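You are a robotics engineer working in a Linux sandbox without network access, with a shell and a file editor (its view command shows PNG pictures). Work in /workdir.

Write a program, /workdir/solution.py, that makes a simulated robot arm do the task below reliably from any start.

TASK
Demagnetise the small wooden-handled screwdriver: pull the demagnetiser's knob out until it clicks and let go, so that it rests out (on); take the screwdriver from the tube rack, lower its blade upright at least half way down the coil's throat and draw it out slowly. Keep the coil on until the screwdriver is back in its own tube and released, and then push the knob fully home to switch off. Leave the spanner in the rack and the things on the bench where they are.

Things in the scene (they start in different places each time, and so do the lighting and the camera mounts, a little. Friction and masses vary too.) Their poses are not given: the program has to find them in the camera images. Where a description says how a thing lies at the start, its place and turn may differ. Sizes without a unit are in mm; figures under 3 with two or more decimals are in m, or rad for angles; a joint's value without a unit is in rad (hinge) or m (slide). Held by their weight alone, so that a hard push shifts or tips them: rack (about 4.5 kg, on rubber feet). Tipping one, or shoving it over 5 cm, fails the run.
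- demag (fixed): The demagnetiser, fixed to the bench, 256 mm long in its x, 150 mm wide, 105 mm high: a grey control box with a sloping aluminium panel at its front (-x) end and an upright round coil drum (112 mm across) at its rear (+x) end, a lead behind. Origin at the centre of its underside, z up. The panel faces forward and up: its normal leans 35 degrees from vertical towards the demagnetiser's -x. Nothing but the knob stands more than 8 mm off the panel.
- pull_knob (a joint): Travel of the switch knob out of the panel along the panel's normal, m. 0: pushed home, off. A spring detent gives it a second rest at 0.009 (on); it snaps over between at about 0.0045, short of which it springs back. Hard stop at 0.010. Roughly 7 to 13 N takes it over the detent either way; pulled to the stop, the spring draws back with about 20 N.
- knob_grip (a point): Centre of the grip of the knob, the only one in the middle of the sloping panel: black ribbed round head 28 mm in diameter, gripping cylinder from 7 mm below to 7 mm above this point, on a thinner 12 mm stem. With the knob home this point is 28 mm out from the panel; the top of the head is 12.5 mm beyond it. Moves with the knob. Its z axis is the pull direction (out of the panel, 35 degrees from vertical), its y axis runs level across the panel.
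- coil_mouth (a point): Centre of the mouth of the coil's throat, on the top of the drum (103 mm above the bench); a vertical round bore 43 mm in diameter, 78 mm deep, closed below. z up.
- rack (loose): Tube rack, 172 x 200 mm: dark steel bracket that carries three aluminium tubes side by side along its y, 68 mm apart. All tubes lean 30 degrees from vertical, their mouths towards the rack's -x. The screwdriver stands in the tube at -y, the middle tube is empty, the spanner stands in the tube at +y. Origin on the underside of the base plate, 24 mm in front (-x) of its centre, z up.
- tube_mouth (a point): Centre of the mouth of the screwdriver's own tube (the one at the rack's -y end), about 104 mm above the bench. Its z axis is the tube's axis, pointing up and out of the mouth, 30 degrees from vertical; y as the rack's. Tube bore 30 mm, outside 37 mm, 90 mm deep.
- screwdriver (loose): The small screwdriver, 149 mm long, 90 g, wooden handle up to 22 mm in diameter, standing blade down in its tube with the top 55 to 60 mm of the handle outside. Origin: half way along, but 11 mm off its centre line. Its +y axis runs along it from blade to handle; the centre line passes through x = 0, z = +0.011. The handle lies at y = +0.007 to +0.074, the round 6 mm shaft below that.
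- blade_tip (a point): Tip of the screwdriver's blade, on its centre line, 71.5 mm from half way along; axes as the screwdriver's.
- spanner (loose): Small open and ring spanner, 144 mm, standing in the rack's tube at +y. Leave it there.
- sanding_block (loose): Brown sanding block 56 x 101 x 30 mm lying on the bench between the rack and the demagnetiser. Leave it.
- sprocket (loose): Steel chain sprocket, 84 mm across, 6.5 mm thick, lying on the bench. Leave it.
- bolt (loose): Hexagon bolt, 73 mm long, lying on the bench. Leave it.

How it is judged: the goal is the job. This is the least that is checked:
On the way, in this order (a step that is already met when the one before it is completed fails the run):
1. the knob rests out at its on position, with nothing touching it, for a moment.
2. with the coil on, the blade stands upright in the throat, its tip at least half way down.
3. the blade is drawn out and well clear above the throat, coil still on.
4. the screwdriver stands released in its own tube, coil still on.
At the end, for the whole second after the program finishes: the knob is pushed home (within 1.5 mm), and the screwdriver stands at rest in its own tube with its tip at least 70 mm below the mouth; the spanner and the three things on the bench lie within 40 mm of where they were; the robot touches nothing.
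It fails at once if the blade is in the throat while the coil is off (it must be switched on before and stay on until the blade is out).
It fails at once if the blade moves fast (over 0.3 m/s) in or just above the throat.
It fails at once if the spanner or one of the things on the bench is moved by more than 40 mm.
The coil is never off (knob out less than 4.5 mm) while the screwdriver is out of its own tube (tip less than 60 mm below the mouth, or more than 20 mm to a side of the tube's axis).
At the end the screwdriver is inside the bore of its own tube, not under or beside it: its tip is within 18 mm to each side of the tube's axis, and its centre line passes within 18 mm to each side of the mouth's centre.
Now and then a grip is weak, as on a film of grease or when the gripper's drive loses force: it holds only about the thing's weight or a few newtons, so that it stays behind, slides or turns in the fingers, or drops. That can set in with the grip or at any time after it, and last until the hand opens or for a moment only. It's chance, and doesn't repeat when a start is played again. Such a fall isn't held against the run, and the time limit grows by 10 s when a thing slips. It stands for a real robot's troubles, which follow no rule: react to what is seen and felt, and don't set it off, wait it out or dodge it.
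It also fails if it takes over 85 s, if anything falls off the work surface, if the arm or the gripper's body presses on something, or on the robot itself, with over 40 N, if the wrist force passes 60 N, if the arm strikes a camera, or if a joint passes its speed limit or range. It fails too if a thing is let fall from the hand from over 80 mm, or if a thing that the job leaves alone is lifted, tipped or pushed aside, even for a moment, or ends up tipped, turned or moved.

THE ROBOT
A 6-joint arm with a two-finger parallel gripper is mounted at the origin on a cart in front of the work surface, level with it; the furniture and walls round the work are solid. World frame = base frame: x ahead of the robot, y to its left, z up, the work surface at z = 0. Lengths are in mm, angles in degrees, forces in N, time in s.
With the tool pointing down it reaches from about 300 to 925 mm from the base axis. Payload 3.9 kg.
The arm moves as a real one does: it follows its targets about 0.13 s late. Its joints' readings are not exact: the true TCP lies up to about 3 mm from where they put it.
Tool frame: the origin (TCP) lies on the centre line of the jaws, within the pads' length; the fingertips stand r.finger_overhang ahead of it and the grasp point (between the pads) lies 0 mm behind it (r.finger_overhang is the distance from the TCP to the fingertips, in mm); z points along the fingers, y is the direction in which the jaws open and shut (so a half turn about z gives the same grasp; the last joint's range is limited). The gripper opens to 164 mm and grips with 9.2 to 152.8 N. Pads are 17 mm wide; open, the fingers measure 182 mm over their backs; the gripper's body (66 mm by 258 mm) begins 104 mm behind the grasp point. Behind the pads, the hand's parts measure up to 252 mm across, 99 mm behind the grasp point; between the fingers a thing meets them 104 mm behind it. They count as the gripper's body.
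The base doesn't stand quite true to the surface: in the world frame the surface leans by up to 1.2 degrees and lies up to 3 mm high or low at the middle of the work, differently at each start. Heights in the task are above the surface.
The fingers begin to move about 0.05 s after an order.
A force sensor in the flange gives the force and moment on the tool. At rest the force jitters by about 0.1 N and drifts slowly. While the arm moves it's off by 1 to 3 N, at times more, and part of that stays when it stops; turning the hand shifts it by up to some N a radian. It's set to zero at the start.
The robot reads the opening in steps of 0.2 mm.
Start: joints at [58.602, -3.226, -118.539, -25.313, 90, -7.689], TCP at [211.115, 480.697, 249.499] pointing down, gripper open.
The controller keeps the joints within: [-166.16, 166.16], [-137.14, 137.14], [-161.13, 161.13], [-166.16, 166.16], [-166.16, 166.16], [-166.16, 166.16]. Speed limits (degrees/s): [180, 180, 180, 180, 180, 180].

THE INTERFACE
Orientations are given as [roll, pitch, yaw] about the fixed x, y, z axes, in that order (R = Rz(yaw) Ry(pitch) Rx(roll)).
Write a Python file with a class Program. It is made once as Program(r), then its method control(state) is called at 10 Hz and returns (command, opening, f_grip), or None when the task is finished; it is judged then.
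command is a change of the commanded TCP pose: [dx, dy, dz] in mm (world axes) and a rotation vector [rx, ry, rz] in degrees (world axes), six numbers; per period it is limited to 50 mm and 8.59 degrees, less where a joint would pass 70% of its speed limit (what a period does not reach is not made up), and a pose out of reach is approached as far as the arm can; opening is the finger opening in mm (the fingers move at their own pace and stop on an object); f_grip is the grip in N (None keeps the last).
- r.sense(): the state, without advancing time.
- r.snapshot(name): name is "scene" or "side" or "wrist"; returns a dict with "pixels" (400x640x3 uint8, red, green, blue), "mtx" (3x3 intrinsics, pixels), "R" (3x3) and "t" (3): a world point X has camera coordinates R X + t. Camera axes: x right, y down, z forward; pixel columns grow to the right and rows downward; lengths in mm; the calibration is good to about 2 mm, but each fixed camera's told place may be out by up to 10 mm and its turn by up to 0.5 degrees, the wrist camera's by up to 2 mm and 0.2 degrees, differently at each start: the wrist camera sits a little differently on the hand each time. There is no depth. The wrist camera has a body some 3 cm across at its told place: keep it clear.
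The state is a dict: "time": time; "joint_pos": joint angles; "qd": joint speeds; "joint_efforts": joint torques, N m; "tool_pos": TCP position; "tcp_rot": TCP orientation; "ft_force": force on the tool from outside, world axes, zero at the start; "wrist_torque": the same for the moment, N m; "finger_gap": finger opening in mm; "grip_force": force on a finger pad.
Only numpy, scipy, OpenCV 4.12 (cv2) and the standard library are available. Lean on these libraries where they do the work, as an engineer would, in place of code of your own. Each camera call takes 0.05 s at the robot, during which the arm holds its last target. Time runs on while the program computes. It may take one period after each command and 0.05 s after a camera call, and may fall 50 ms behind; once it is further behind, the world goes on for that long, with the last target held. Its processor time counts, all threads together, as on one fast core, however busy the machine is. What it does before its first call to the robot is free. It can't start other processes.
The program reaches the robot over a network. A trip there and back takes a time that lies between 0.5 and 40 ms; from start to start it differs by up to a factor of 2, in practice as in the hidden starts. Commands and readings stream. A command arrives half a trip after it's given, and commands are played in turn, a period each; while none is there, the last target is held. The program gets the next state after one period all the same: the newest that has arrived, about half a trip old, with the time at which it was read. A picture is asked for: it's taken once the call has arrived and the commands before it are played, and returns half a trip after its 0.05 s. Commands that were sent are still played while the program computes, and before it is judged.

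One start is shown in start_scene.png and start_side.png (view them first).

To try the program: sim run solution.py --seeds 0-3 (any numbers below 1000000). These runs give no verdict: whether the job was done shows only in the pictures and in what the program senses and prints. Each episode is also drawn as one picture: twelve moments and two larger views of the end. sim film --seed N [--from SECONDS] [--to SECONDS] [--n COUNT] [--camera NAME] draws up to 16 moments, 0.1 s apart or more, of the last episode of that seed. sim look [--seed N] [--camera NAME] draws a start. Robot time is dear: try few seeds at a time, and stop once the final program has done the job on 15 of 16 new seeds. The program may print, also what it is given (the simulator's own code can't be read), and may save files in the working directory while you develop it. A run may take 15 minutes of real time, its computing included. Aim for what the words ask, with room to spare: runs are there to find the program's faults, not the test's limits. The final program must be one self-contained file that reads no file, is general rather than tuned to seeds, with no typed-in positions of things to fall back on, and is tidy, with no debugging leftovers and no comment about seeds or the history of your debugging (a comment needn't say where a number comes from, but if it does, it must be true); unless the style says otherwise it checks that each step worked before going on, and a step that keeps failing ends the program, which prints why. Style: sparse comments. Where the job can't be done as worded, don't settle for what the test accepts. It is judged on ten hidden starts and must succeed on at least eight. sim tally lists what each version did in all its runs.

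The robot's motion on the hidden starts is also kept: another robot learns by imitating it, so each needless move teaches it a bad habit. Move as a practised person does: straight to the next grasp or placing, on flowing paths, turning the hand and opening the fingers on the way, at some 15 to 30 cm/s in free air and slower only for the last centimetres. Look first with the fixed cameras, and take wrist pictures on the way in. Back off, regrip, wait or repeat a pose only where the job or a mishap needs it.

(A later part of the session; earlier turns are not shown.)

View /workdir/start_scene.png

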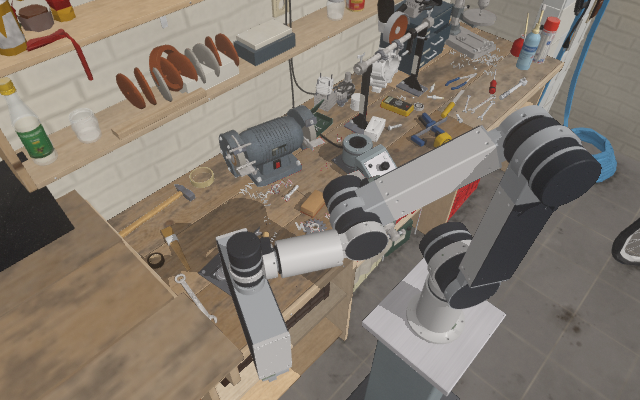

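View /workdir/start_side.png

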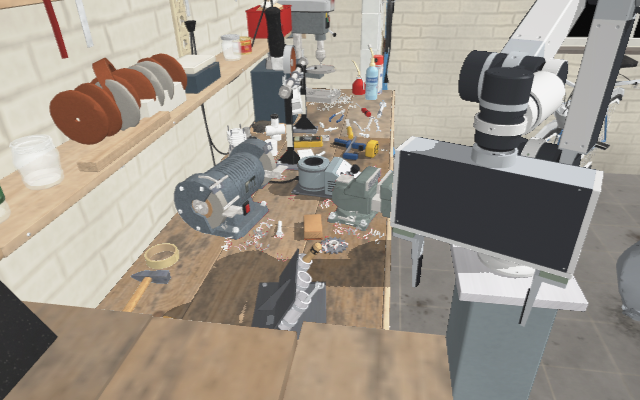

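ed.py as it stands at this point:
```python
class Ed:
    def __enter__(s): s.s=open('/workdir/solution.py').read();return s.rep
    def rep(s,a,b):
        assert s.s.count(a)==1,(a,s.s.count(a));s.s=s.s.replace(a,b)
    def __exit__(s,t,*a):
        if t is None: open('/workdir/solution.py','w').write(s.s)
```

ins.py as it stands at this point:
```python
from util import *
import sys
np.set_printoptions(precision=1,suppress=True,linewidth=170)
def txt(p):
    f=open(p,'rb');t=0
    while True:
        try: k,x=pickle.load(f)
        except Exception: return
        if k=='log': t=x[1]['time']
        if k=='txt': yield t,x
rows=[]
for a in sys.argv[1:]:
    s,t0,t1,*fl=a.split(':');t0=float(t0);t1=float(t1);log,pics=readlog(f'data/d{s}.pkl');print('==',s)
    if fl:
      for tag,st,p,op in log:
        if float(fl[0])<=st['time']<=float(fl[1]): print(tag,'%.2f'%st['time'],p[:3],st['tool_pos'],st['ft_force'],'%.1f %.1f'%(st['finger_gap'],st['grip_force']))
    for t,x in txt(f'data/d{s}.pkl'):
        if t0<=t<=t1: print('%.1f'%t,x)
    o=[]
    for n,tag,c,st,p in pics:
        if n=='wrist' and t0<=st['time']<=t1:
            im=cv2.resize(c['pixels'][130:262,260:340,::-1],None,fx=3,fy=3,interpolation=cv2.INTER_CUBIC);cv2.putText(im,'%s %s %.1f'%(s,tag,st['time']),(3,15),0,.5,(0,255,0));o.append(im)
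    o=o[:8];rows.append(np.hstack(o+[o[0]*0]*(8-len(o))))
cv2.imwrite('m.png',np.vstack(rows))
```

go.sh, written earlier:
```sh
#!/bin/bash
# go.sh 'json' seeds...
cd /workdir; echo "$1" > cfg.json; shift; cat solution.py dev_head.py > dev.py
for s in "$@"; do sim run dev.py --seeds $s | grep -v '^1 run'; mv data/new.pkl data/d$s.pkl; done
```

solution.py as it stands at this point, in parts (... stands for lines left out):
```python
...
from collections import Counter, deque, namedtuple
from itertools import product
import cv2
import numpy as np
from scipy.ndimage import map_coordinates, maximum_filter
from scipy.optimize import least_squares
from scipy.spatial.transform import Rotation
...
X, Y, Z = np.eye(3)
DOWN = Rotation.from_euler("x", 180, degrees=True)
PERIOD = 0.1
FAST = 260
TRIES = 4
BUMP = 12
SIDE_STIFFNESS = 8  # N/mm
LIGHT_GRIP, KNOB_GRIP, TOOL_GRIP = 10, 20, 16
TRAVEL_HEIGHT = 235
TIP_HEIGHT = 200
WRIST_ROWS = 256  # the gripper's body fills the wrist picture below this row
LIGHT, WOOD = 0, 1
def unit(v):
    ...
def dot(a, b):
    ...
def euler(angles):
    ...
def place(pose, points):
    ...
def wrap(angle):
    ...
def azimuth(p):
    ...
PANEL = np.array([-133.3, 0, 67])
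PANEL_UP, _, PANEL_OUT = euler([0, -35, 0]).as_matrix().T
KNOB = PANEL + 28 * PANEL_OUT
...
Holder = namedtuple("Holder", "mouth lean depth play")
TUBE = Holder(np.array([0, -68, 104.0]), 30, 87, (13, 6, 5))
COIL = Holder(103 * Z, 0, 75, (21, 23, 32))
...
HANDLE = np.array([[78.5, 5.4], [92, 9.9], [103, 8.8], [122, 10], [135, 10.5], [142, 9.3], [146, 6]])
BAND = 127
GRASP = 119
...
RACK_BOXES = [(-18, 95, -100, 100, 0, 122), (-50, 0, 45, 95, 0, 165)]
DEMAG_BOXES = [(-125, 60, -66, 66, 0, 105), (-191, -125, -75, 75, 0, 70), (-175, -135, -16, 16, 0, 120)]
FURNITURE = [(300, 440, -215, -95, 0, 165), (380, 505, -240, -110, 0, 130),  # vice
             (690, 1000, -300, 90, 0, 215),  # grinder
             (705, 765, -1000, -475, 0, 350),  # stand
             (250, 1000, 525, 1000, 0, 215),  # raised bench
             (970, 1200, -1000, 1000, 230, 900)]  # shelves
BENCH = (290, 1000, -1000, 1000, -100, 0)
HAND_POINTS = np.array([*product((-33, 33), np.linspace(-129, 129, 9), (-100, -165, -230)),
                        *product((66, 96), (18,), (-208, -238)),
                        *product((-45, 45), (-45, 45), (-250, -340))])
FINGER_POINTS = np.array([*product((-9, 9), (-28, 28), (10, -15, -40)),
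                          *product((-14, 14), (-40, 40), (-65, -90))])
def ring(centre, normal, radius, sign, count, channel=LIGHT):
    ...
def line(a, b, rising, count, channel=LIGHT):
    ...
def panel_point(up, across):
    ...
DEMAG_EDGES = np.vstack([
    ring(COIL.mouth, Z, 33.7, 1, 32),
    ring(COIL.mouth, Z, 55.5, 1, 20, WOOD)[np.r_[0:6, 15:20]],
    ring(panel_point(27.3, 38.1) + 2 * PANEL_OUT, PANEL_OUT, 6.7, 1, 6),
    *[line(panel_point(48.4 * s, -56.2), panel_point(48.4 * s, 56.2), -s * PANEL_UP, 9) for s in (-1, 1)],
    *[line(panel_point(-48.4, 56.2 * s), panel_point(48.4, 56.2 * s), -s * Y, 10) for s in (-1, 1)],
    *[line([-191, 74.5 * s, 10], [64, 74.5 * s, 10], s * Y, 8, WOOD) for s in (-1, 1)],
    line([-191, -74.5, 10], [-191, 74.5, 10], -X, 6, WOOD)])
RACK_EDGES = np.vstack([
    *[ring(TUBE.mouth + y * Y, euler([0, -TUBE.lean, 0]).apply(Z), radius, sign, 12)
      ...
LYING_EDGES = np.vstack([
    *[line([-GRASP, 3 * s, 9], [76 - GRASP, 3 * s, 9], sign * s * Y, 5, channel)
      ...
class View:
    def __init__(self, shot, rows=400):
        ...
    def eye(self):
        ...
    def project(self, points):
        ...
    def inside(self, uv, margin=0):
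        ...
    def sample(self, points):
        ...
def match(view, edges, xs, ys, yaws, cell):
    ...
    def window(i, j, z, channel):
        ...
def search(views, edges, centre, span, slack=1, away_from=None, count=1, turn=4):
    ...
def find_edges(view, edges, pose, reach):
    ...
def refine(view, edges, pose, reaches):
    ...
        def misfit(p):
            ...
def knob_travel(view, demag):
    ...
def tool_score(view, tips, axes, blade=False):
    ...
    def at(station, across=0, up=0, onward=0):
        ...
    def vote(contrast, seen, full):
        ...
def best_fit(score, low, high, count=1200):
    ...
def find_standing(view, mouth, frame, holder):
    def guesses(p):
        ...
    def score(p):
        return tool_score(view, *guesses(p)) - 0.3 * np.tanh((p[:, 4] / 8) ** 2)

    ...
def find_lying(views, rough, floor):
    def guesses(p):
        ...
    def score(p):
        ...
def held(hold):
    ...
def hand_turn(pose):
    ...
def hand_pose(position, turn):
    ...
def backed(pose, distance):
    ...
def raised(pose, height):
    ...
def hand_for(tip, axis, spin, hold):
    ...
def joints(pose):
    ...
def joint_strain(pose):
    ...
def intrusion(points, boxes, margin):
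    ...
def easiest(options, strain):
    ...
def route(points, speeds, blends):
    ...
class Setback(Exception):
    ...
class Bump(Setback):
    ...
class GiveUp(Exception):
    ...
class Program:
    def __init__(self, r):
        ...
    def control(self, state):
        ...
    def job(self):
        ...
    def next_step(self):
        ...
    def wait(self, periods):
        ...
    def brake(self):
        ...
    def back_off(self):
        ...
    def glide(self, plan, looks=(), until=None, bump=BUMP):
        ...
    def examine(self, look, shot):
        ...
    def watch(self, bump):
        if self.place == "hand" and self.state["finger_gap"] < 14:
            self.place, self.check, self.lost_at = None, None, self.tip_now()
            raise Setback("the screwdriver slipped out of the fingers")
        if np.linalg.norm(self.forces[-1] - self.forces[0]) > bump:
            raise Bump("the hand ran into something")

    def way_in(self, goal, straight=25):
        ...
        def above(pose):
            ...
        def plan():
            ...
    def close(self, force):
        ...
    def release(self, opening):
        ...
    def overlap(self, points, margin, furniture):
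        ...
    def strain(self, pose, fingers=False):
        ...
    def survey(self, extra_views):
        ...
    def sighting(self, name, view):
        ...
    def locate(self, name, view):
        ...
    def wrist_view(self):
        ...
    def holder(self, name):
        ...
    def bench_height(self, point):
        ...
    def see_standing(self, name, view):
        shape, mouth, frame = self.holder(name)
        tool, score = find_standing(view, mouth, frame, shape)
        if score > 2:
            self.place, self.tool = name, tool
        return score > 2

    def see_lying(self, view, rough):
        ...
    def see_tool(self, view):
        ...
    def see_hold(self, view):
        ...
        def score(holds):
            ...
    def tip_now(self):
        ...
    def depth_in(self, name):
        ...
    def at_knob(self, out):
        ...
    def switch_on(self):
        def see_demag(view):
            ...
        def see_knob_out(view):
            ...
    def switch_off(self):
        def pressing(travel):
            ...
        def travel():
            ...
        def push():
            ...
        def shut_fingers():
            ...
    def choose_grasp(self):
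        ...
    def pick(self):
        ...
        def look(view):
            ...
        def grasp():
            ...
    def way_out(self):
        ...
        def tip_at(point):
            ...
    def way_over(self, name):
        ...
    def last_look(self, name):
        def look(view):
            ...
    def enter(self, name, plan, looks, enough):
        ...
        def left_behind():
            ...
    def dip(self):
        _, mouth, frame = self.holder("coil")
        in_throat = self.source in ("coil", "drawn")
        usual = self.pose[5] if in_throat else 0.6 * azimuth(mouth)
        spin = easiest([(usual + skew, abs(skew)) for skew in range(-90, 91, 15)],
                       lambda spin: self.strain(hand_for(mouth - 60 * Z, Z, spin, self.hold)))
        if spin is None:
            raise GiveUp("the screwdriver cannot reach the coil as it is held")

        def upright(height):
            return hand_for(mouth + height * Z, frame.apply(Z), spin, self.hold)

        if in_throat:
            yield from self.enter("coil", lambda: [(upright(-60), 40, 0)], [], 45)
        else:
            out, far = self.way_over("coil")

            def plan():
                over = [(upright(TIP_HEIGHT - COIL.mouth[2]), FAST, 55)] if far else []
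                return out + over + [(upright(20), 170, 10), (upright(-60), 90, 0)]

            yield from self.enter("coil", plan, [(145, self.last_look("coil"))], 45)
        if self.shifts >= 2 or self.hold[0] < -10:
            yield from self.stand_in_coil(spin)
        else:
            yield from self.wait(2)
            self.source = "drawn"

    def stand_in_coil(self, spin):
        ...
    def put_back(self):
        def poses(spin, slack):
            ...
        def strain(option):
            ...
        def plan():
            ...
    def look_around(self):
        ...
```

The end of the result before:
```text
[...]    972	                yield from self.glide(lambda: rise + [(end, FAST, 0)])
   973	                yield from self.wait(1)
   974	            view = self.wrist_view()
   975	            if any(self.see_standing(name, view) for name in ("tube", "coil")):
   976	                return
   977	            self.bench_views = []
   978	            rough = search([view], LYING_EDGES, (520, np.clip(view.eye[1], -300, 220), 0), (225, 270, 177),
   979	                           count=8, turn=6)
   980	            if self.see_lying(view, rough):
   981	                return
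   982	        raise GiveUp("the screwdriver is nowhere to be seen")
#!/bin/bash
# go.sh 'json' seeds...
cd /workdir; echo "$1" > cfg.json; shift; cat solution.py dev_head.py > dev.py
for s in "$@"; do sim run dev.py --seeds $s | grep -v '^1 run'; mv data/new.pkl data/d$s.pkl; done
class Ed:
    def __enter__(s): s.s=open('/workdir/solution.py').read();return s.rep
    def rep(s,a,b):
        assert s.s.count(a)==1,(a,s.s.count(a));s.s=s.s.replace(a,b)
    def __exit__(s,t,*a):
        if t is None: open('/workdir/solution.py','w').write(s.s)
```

```bash
cd /workdir && python3 - <<'E'
from ed import Ed
with Ed() as rep:
    rep("""        if np.linalg.norm(self.forces[-1] - self.forces[0]) > bump:
            raise""","""        before, now = self.forces[0], self.forces[-1]
        if np.linalg.norm(now - before) > bump and np.linalg.norm(now) > np.linalg.norm(before):
            raise""")
    rep("- 0.3 * np.tanh((p[:, 4] / 8) ** 2)","- 0.6 * np.tanh((p[:, 4] / 8) ** 2)")
    rep("[(upright(-60), 40, 0)]","[(upright(-54), 40, 0)]")
E
./go.sh '{"v":1,"force":["put_back",1.2,0.25,26]}' 11; ./go.sh '{"v":1,"force":["dip",3.0,0.25,26]}' 22
```

```text
seed 11: ran (36.72 s, 0.23 s of it while the program computed)
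  peaks (forces smoothed over 0.04 s; joint_speed as a share of its limit): {'wrist_N': 7.36, 'joint_speed': 0.33}
  printed:
    0.1 switch_on tube None
    4.9 pick tube None
    9.8 dip hand tube
        hold dip [  8.1 117.3  -0.7   0.1] moved 1.8
        hold dip [  7.9 117.2  -0.6   0.2] moved 0.4
    15.5 put_back hand drawn
    FORCED ['put_back', 1.2, 0.25, 26] 16.6583
    17.2 s: the screwdriver slipped out of the fingers
    17.5 look_around None drawn
    17.8 pick coil drawn
    19.5 dip hand coil
    21.8 put_back hand drawn
        hold put_back [  7.7 120.6   0.8   0.1] moved 1.6
    29.4 switch_off tube None
    Done: the screwdriver is demagnetised and in its tube, and the coil is off.
seed 11 drawn, picture: /workdir/pics/film_76_11.png
seed 22: ran (50.36 s, 0.23 s of it while the program computed)
  peaks (forces smoothed over 0.04 s; joint_speed as a share of its limit): {'wrist_N': 21.01, 'joint_speed': 0.5}
  printed:
    0.1 switch_on tube None
    6.6 pick tube None
    10.5 dip hand tube
        hold dip [  7.7 117.3  -0.5  -0.4] moved 2.1
    FORCED ['dip', 3.0, 0.25, 26] 13.6083
        hold dip [  8.  119.8   0.7   0.4] moved 3.3
    14.1 s: the screwdriver slipped out of the fingers
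    14.4 look_around None None
    14.7 pick coil None
    16.9 dip hand coil
    19.9 put_back hand drawn
        hold put_back [-16.4 107.   -0.4   1. ] moved 17.7
    25.0 s: the screwdriver moved in the fingers
    25.3 put_back hand None
        hold put_back [-18.7  95.1  -1.1   1.4] moved 12.9
    25.6 s: the screwdriver moved in the fingers
    25.9 dip hand None
        hold dip [-18.9  95.4  -1.3   1.3] moved 0.6
    32.6 pick coil None
    34.7 dip hand coil
    37.2 put_back hand drawn
        hold put_back [  8.  117.5  -0.3  -0.4] moved 1.5
    43.9 switch_off tube None
    Done: the screwdriver is demagnetised and in its tube, and the coil is off.
seed 22 drawn, picture: /workdir/pics/film_77_22.png
```

```bash
cd /workdir && cat dev_head.py; python3 ins.py 22:14:26
```

View /workdir/m.png

```text
import pickle as _p, os as _os, json as _j
_cfg=_j.load(open('/workdir/cfg.json'))
_F=open('/workdir/data/new.pkl','wb')
def _w(k,x): _p.dump((k,x),_F);_F.flush()
class _R:
    def __init__(s,r): s.r=r;s.finger_overhang=r.finger_overhang;s.p=None
    def sense(s): return s.r.sense()
    def snapshot(s,n):
        c=s.r.snapshot(n)
        if s.p: _w('pic',(n,s.p.tag,c,s.p.state,s.p.pose.copy()))
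        return c
_Base=Program
_sh=_Base.see_hold;_loc=_Base.locate
np.set_printoptions(precision=1,suppress=True)
for _n in ('refine','knob_travel','find_standing','find_lying'):
    def _mk(f,n):
        def g(*a,**k):
            o=f(*a,**k)
            if _cfg.get('v',0)>1 or (_cfg.get('v') and n=='find_lying' and o[1]>2.8): print('   ',n,o)
            else: _w('txt',(n,o))
            return o
        return g
    globals()[_n]=_mk(globals()[_n],_n)
class Program(_Base):
    def __init__(s,r):
        s.tag='start';R=_R(r);_Base.__init__(s,R);R.p=s;s.t0=None;s.fired=False
    def next_step(s):
        if _cfg.get('regrip') and s.place=='hand' and not s.fired: s.shifts=2;s.fired=True
        g=_Base.next_step(s);s.tag=g.__name__;s.t0=s.state['time']
        if _cfg.get('v'): print('%.1f'%s.t0,s.tag,s.place,s.source)
        return g
    def see_hold(s,v):
        o=_sh(s,v)
        if _cfg.get('v') or o>6: print('    hold',s.tag,s.hold,'moved %.1f'%o)
        return o
    def control(s,st):
        o=_Base.control(s,st);_w('log',(s.tag,st,s.pose.copy(),s.opening))
        f=_cfg.get('force')
        if o and f:
            if not s.fired and s.tag==f[0] and st['time']-s.t0>=f[1]: s.fired=st['time'];print('FORCED',f,st['time'])
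            if s.fired and st['time']-s.fired<f[2]: o=(o[0],f[3],o[2])
        return o
== 22
14.6 ('find_standing', ([array([579.9, 126.7,  22.5]), array([-0.4, -0.1,  0.9])], np.float64(-1.427289839551762e-10)))
14.6 ('find_standing', ([array([ 566.5, -315.8,   31.6]), array([0.5, 0. , 0.9])], np.float64(3.6958970867886234)))
14.9 ('find_standing', ([array([ 567.2, -319.5,   32.9]), array([0.5, 0. , 0.9])], np.float64(3.7334282740640794)))
15.9 ('find_standing', ([array([ 574.1, -317. ,   28.8]), array([ 0.4, -0. ,  0.9])], np.float64(3.1030912980999767)))
24.8 ('refine', (array([533. , 181.9,  -2.4,   0.2,   0.3,   9.7]), np.float64(0.3416666666666667)))
24.8 ('refine', (array([533. , 181.9,  -2.5,   0.2,   0.3,   9.7]), np.float64(0.3416666666666667)))
24.8 ('refine', (array([533. , 181.9,  -2.4,   0.2,   0.3,   9.7]), np.float64(0.3416666666666667)))
25.4 ('refine', (array([532.7, 181.5,  -1.7,   0.3,   0.3,   9.8]), np.float64(0.375)))
25.4 ('refine', (array([532.8, 181.5,  -1.8,   0.3,   0.3,   9.8]), np.float64(0.375)))
25.4 ('refine', (array([532.7, 181.5,  -1.8,   0.3,   0.3,   9.8]), np.float64(0.375)))
```

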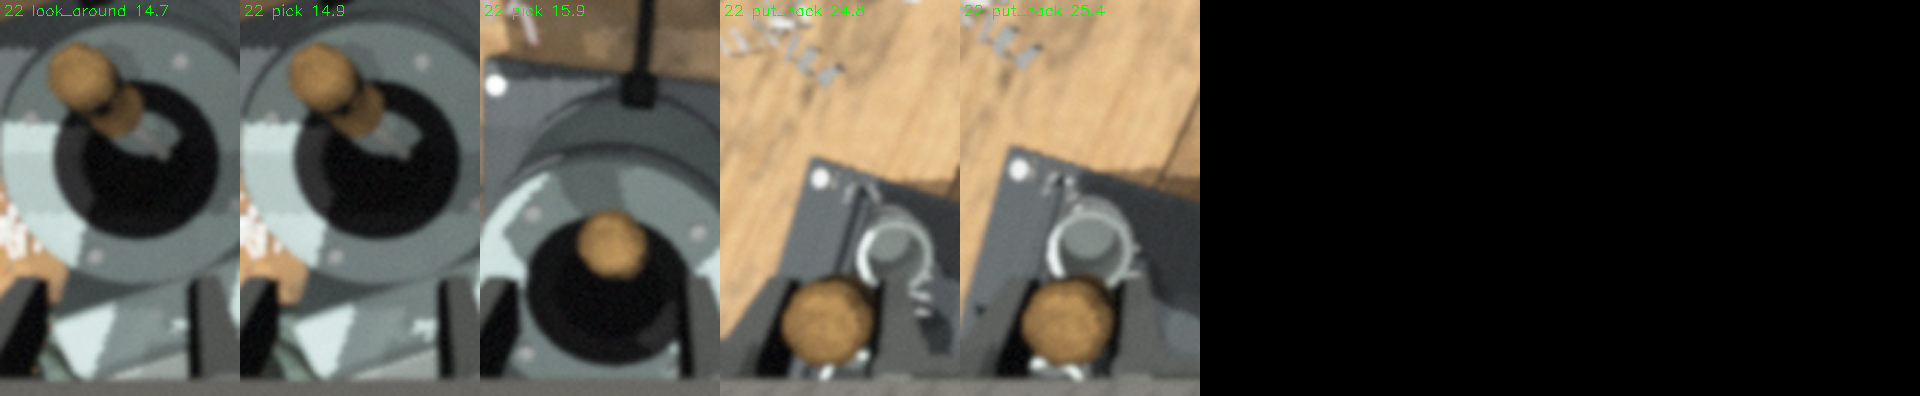

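```bash
cd /workdir && python3 - <<'E'
from ed import Ed
with Ed() as rep:
    rep("""        if score > 2:
            self.place, self.tool = name, tool
""","""        end_on = unit(view.eye - tool[0]) @ tool[1] > 0.985  # the depth cannot be told from there
        if score > 2 and not (end_on and self.place == name == "coil"):
            self.place, self.tool = name, tool
""")
s=open('dev_head.py').read()
s=s.replace("s.tag,s.place,s.source)","s.tag,s.place,s.source,s.hold,s.tool)")
open('dev_head.py','w').write(s)
E
./go.sh '{"v":1,"force":["dip",3.0,0.25,26]}' 22
```

```text
seed 22: ran (40.11 s, 0.22 s of it while the program computed)
  peaks (forces smoothed over 0.04 s; joint_speed as a share of its limit): {'wrist_N': 34.96, 'joint_speed': 0.41}
  printed:
    0.1 switch_on tube None None None
    6.6 pick tube None None None
    10.5 dip hand tube [  8 119   0   0] [array([591.2, 125.1,  28.6]), array([-0.6, -0.1,  0.8])]
        hold dip [  8.  117.4  -0.5  -0.5] moved 1.8
    FORCED ['dip', 3.0, 0.25, 26] 13.6
        hold dip [  7.9 119.5   0.9   0.8] moved 2.8
    14.1 s: the screwdriver slipped out of the fingers
    14.4 look_around None None [  7.9 119.5   0.9   0.8] [array([591.2, 125.1,  28.6]), array([-0.6, -0.1,  0.8])]
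    14.7 pick coil None [  7.9 119.5   0.9   0.8] [array([ 574.9, -325.4,   33.6]), array([0.4, 0.1, 0.9])]
    16.9 dip hand coil [-16 119   0   0] [array([ 570.9, -326.2,   32.9]), array([0.5, 0.1, 0.9])]
    22.3 pick coil None [-16 119   0   0] (array([ 597.8, -314.2,   34.6]), array([-0.3, -0.1,  1. ]))
    24.7 dip hand coil [  8 119   0   0] [array([ 608.3, -311.4,   41.6]), array([-0.3, -0.1,  0.9])]
    27.0 put_back hand drawn [  8 119   0   0] [array([ 608.3, -311.4,   41.6]), array([-0.3, -0.1,  0.9])]
        hold put_back [  8.2 118.7  -1.2   0.4] moved 1.0
    33.6 switch_off tube None [  8.2 118.7  -1.2   0.4] [array([590.8, 123.9,  27.7]), array([-0.5, -0.1,  0.8])]
    Done: the screwdriver is demagnetised and in its tube, and the coil is off.
seed 22 drawn, picture: /workdir/pics/film_78_22.png
```

```bash
cd /workdir && python3 ins.py 22:14:26:15.5:26 | head -120
```

```text
== 22
pick 15.55 [ 643.  -311.2  222.3] [ 627.5 -311.8  234.8] [-1.   2.4  1.6] 44.1 0.0
pick 15.65 [ 642.2 -311.7  207. ] [ 636.1 -311.1  232.6] [0.8 1.7 2.1] 44.1 0.0
pick 15.75 [ 638.3 -312.5  188.7] [ 640.9 -310.7  226. ] [-0.1  2.4  1.9] 44.1 0.0
pick 15.85 [ 634.6 -313.2  172.1] [ 643.  -311.4  214.8] [0.5 2.1 2.5] 44.1 0.0
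pick 16.02 [ 631.9 -313.7  160. ] [ 639.5 -311.2  191.4] [-0.1  2.8  1.3] 44.1 0.0
pick 16.12 [ 630.2 -314.   152.3] [ 637.7 -312.1  180.5] [-0.8  1.2  1.7] 44.1 0.0
pick 16.23 [ 628.7 -314.3  145.7] [ 634.5 -312.6  167.3] [-0.5  1.2 -0.3] 44.1 0.0
pick 16.32 [ 627.4 -314.6  139.5] [ 632.1 -313.   157.4] [-0.5  1.2  0.6] 44.1 0.0
pick 16.43 [ 626.9 -314.7  137.2] [ 630.3 -313.5  149.9] [-1.1  1.9  0.7] 44.1 0.0
pick 16.52 [ 626.9 -314.7  137.2] [ 628.6 -314.   143.5] [-1.   1.8  0.3] 44.1 0.0
pick 16.62 [ 626.9 -314.7  137.2] [ 627.5 -314.1  139.3] [-1.2  2.   0.7] 44.1 0.0
pick 16.73 [ 626.9 -314.7  137.2] [ 627.3 -314.3  138.2] [-0.8  1.3  1. ] 43.0 0.0
pick 16.82 [ 626.9 -314.7  137.2] [ 627.3 -314.4  138. ] [-0.8  1.7  1.1] 31.5 0.0
dip 16.93 [ 626.2 -314.7  137.8] [ 627.3 -314.5  138. ] [-0.4  1.5  1.9] 21.0 15.8
dip 17.02 [ 625.4 -314.7  138.5] [ 627.3 -314.5  137.9] [0.2 2.6 4.3] 21.0 15.8
dip 17.12 [ 624.1 -314.8  139.7] [ 627.  -314.6  137.9] [1.  2.2 4.6] 21.0 15.8
dip 17.23 [ 622.7 -314.8  140.9] [ 625.9 -314.5  138.2] [0.1 1.1 2.2] 21.0 15.8
dip 17.32 [ 621.4 -314.8  142.1] [ 624.4 -314.3  138.7] [-0.4  1.8 -0.7] 21.0 15.8
dip 17.43 [ 620.  -314.9  143.2] [ 623.1 -314.4  140. ] [-0.6  2.1 -1. ] 21.0 15.8
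dip 17.52 [ 618.7 -314.9  144.4] [ 621.9 -314.5  141.6] [-0.4  1.7 -0.6] 21.0 15.8
dip 17.62 [ 617.3 -315.   145.6] [ 620.7 -314.6  142.9] [-0.3  1.5 -0.5] 21.0 15.8
dip 17.73 [ 616.  -315.   146.8] [ 619.4 -314.6  144.2] [ 0.1  1.4 -1.1] 21.0 15.8
dip 17.82 [ 614.6 -315.   148. ] [ 618.1 -314.7  145.4] [-0.7  1.8 -0.7] 21.0 15.8
dip 17.93 [ 613.2 -315.1  149.2] [ 616.8 -314.6  146.7] [-0.4  1.7 -0.9] 21.0 15.8
dip 18.02 [ 611.9 -315.1  150.4] [ 615.5 -314.7  147.9] [-0.8  1.9 -1. ] 21.0 15.8
dip 18.12 [ 610.5 -315.1  151.5] [ 614.1 -314.8  149.2] [-0.3  2.3 -1.5] 21.0 15.8
dip 18.23 [ 609.2 -315.2  152.7] [ 612.8 -314.8  150.3] [-0.4  1.6 -1. ] 21.0 15.8
dip 18.32 [ 607.8 -315.2  153.9] [ 611.4 -314.8  151.5] [-0.1  2.2 -0.9] 21.0 15.8
dip 18.43 [ 606.5 -315.3  155.1] [ 610.  -314.9  152.7] [-0.2  2.1 -1.2] 21.0 15.8
dip 18.52 [ 605.1 -315.3  156.3] [ 608.7 -314.9  153.8] [ 0.5  1.3 -1.1] 21.0 15.8
dip 18.62 [ 603.8 -315.3  157.5] [ 607.4 -314.9  155.1] [-0.2  1.5 -1.2] 21.0 15.8
dip 18.73 [ 602.4 -315.4  158.7] [ 606.  -315.   156.2] [ 0.1  1.7 -0.9] 21.0 15.8
dip 18.82 [ 601.1 -315.4  159.9] [ 604.6 -315.   157.4] [ 0.   1.8 -1.4] 21.0 15.8
dip 18.93 [ 599.7 -315.4  161. ] [ 603.3 -315.   158.6] [-0.1  1.6 -1.8] 21.0 15.8
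dip 19.02 [ 598.4 -315.5  162.2] [ 601.9 -315.1  159.8] [-0.6  2.  -1.3] 21.0 15.8
dip 19.12 [ 597.  -315.5  163.4] [ 600.6 -315.1  161. ] [-0.4  1.6 -1.1] 21.0 15.8
dip 19.23 [ 595.6 -315.6  164.6] [ 599.2 -315.1  162.2] [-0.4  2.  -1.8] 21.0 15.8
dip 19.32 [ 594.3 -315.6  165.8] [ 597.9 -315.2  163.3] [-0.2  2.  -1.5] 21.0 15.8
dip 19.43 [ 592.9 -315.6  167. ] [ 596.5 -315.3  164.5] [ 0.2  1.7 -1.6] 21.0 15.8
dip 19.52 [ 591.6 -315.7  168.2] [ 595.2 -315.2  165.7] [ 0.1  1.9 -1.5] 21.0 15.8
dip 19.62 [ 590.2 -315.7  169.3] [ 593.8 -315.3  166.9] [-0.1  2.  -1.4] 21.0 15.8
dip 19.73 [ 589.5 -315.7  170. ] [ 592.4 -315.4  168.1] [ 0.2  2.2 -1.4] 21.0 15.8
dip 19.82 [ 588.8 -315.7  170.6] [ 591.1 -315.4  169.2] [-0.3  1.6 -1.6] 21.0 15.8
dip 19.93 [ 587.8 -316.   169.6] [ 590.1 -315.4  170.1] [ 0.2  1.5 -1.5] 21.0 15.8
dip 20.02 [ 585.7 -316.5  167.7] [ 589.4 -315.4  170.8] [-0.3  1.5 -1.4] 21.0 15.8
dip 20.12 [ 583.6 -316.9  165.7] [ 588.5 -315.6  170.6] [ 0.6  1.6 -2.1] 21.0 15.8
dip 20.23 [ 581.6 -317.4  163.7] [ 587.1 -316.1  170. ] [ 0.   1.9 -0.9] 21.0 15.8
dip 20.32 [ 579.5 -317.9  161.8] [ 585.1 -316.5  168.1] [ 0.3  1.9 -1. ] 21.0 15.8
dip 20.43 [ 577.4 -318.4  159.8] [ 583.  -317.   166.1] [ 0.2  2.3 -1. ] 21.0 15.8
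dip 20.52 [ 575.3 -318.8  157.8] [ 580.9 -317.5  164.1] [ 0.4  2.1 -1.3] 21.0 15.8
dip 20.62 [ 573.3 -319.3  155.8] [ 578.8 -318.   162.1] [ 0.8  2.1 -1. ] 21.0 15.8
dip 20.73 [ 571.2 -319.8  153.9] [ 576.7 -318.5  160.2] [ 0.1  2.3 -0.9] 21.0 15.8
dip 20.82 [ 569.1 -320.2  151.9] [ 574.6 -319.   158.2] [ 0.5  1.5 -1.7] 21.0 15.8
dip 20.93 [ 567.1 -320.7  150. ] [ 572.6 -319.5  156.2] [ 0.7  2.2 -1.4] 21.0 15.8
dip 21.02 [ 566.2 -320.9  149.2] [ 570.5 -320.   154.2] [ 0.4  2.2 -1.6] 21.0 15.8
dip 21.12 [ 566.2 -320.9  149.2] [ 568.5 -320.4  152.3] [ 0.4  1.8 -1.2] 21.0 15.8
dip 21.23 [ 566.2 -320.9  149.2] [ 567.  -320.7  150.9] [ 0.1  2.4 -1.5] 21.0 15.8
dip 21.32 [ 566.2 -320.9  149.2] [ 566.6 -320.7  150.2] [ 0.5  2.  -0.5] 22.1 0.0
dip 21.43 [ 566.2 -320.9  149.2] [ 566.7 -320.7  150.3] [0.9 2.1 0. ] 33.6 0.0
dip 21.52 [ 565.  -321.2  151.3] [ 566.7 -320.6  150.2] [ 0.9  2.2 -0.1] 42.5 0.0
dip 21.62 [ 561.2 -322.   157.5] [ 566.6 -320.6  150. ] [0.9 2.2 0. ] 43.8 0.0
dip 21.73 [ 554.9 -323.3  168. ] [ 565.6 -320.8  150.8] [ 1.1  2.3 -1.9] 44.1 0.0
dip 21.82 [ 547. -325.  181.] [ 562.7 -321.3  155.3] [ 1.8  1.8 -2.1] 44.1 0.0
dip 21.93 [ 539.7 -326.6  193. ] [ 557.6 -322.4  163.9] [ 1.9  1.9 -1.7] 44.1 0.0
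dip 22.02 [ 534.5 -327.7  201.7] [ 550.8 -324.1  175.6] [ 0.4  2.3 -1.1] 44.1 0.0
dip 22.12 [ 531.4 -328.4  206.8] [ 543.7 -325.8  187.8] [-0.   2.  -0.4] 44.1 0.0
dip 22.23 [ 530.2 -328.6  208.7] [ 537.8 -327.1  197.9] [-0.8  1.4 -0.5] 44.1 0.0
pick 22.32 [ 528.9 -328.9  211. ] [ 533.6 -327.8  204.5] [-0.   2.1 -0. ] 44.1 0.0
pick 22.43 [ 524.8 -329.8  217.9] [ 531.1 -327.9  207.7] [ 0.5  2.3 -0.9] 44.1 0.0
pick 22.60 [ 519.9 -331.   227.8] [ 528.7 -328.   210.6] [ 0.7  1.8 -1.7] 44.1 0.0
pick 22.70 [ 519.1 -331.6  233.7] [ 526.1 -328.6  215.1] [ 0.7  2.  -2.4] 44.1 0.0
pick 22.80 [ 522.9 -331.4  235. ] [ 522.5 -329.6  223.3] [ 0.4  3.7 -0.5] 44.1 0.0
pick 22.90 [ 528.9 -331.   235. ] [ 520.2 -331.1  230.4] [-1.8  1.7  0. ] 44.1 0.0
pick 23.00 [ 536.  -330.5  235. ] [ 521.7 -331.6  233.8] [-0.8  1.8 -0.2] 44.1 0.0
pick 23.10 [ 542.8 -330.   235. ] [ 526.2 -331.4  234.7] [-0.9  2.5 -0.8] 44.1 0.0
pick 23.20 [ 548.4 -329.5  234.3] [ 532.7 -331.1  235.5] [-0.9  2.7 -0.9] 44.1 0.0
pick 23.30 [ 553.1 -328.7  228.2] [ 539.5 -330.6  235.7] [1.  3.3 0.3] 44.1 0.0
pick 23.40 [ 556.8 -327.4  216.2] [ 545.7 -330.   235.4] [0.6 2.4 1. ] 44.1 0.0
pick 23.50 [ 559.6 -325.7  198.7] [ 550.9 -329.3  231.8] [-0.   2.   2.2] 44.1 0.0
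pick 23.60 [ 561.7 -324.1  182.8] [ 555.1 -328.2  222.8] [0.8 2.6 2.3] 44.1 0.0
pick 23.78 [ 563.9 -325.4  172.8] [ 559.3 -326.   201.5] [-0.2  2.7  1. ] 44.1 0.0
pick 23.88 [ 565.6 -325.9  166.3] [ 561.4 -325.5  190.9] [-0.6  2.4  1.5] 44.1 0.0
pick 23.98 [ 567.1 -325.7  160.4] [ 563.4 -324.6  179.1] [0.2 2.3 0.3] 44.1 0.0
pick 24.08 [ 568.5 -325.4  154.9] [ 565.2 -325.   170.7] [-0.2  2.2  0.1] 44.1 0.0
pick 24.18 [ 569.3 -325.5  153.2] [ 566.8 -325.3  164.2] [-0.3  2.   0.4] 44.1 0.0
pick 24.28 [ 569.3 -325.5  153.2] [ 568.2 -325.1  158.5] [ 0.4  3.1 -0.6] 44.1 0.0
pick 24.38 [ 569.3 -325.5  153.2] [ 569.  -325.1  155. ] [ 0.6  2.8 -0.2] 44.1 0.0
pick 24.48 [ 569.3 -325.5  153.2] [ 569.4 -325.2  154. ] [0.1 2.5 0.3] 43.0 0.0
pick 24.58 [ 569.3 -325.5  153.2] [ 569.5 -325.3  153.9] [-0.2  2.9  0.8] 31.5 0.0
dip 24.68 [ 569.8 -325.3  153.6] [ 569.6 -325.2  153.9] [0.1 2.7 0.8] 20.0 15.8
dip 24.78 [ 570.6 -324.9  154.4] [ 569.6 -325.2  153.8] [-0.   3.1  1.5] 20.0 15.8
dip 24.88 [ 571.6 -324.4  155.2] [ 569.4 -325.1  153.7] [-0.2  3.2  1.7] 20.0 15.8
dip 24.98 [ 572.6 -323.9  156.1] [ 569.8 -324.8  154. ] [-0.3  2.6  0.1] 20.0 15.8
dip 25.08 [ 573.6 -323.4  157. ] [ 570.9 -324.4  154.9] [-0.7  2.6 -0.5] 20.0 15.8
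dip 25.18 [ 574.6 -322.9  157.9] [ 572.1 -323.8  155.9] [ 0.1  2.4 -0.8] 20.0 15.8
dip 25.28 [ 575.6 -322.4  158.8] [ 573.2 -323.2  156.8] [-0.   1.9 -0.6] 20.0 15.8
dip 25.38 [ 576.5 -321.9  159.7] [ 574.3 -322.7  157.8] [-0.1  3.2 -0.6] 20.0 15.8
dip 25.48 [ 577.5 -321.4  160.6] [ 575.3 -322.2  158.7] [-0.3  2.6 -1. ] 20.0 15.8
dip 25.58 [ 578.5 -320.9  161.4] [ 576.3 -321.7  159.7] [ 0.2  2.8 -0.6] 20.0 15.8
dip 25.68 [ 579.5 -320.4  162.3] [ 577.3 -321.2  160.5] [-0.6  2.6 -1.1] 20.0 15.8
dip 25.78 [ 580.5 -319.9  163.2] [ 578.3 -320.8  161.5] [ 0.1  2.8 -1. ] 20.0 15.8
dip 25.88 [ 581.5 -319.4  164.1] [ 579.3 -320.3  162.3] [ 0.   2.9 -0.9] 20.0 15.8
dip 25.98 [ 582.5 -318.9  165. ] [ 580.3 -319.8  163.2] [-0.5  2.9 -1.1] 20.0 15.8
14.6 ('find_standing', ([array([579.7, 126.6,  22.6]), array([-0.4, -0.1,  0.9])], np.float64(-1.427289839551762e-10)))
14.6 ('find_standing', ([array([ 574.9, -325.4,   33.6]), array([0.4, 0.1, 0.9])], np.float64(3.411807556287731)))
14.9 ('find_standing', ([array([ 570.9, -326.2,   32.9]), array([0.5, 0.1, 0.9])], np.float64(3.557558187868931)))
15.8 ('find_standing', ([array([ 572.2, -313. ,   28.2]), array([0.4, 0. , 0.9])], np.float64(3.317738680661337)))
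22.4 ('find_standing', ([array([ 584.2, -318.6,   31.8]), array([-0.2, -0.1,  1. ])], np.float64(2.9848646076936136)))
23.6 ('find_standing', ([array([ 608.3, -311.4,   41.6]), array([-0.3, -0.1,  0.9])], np.float64(3.4916009865813424)))
```

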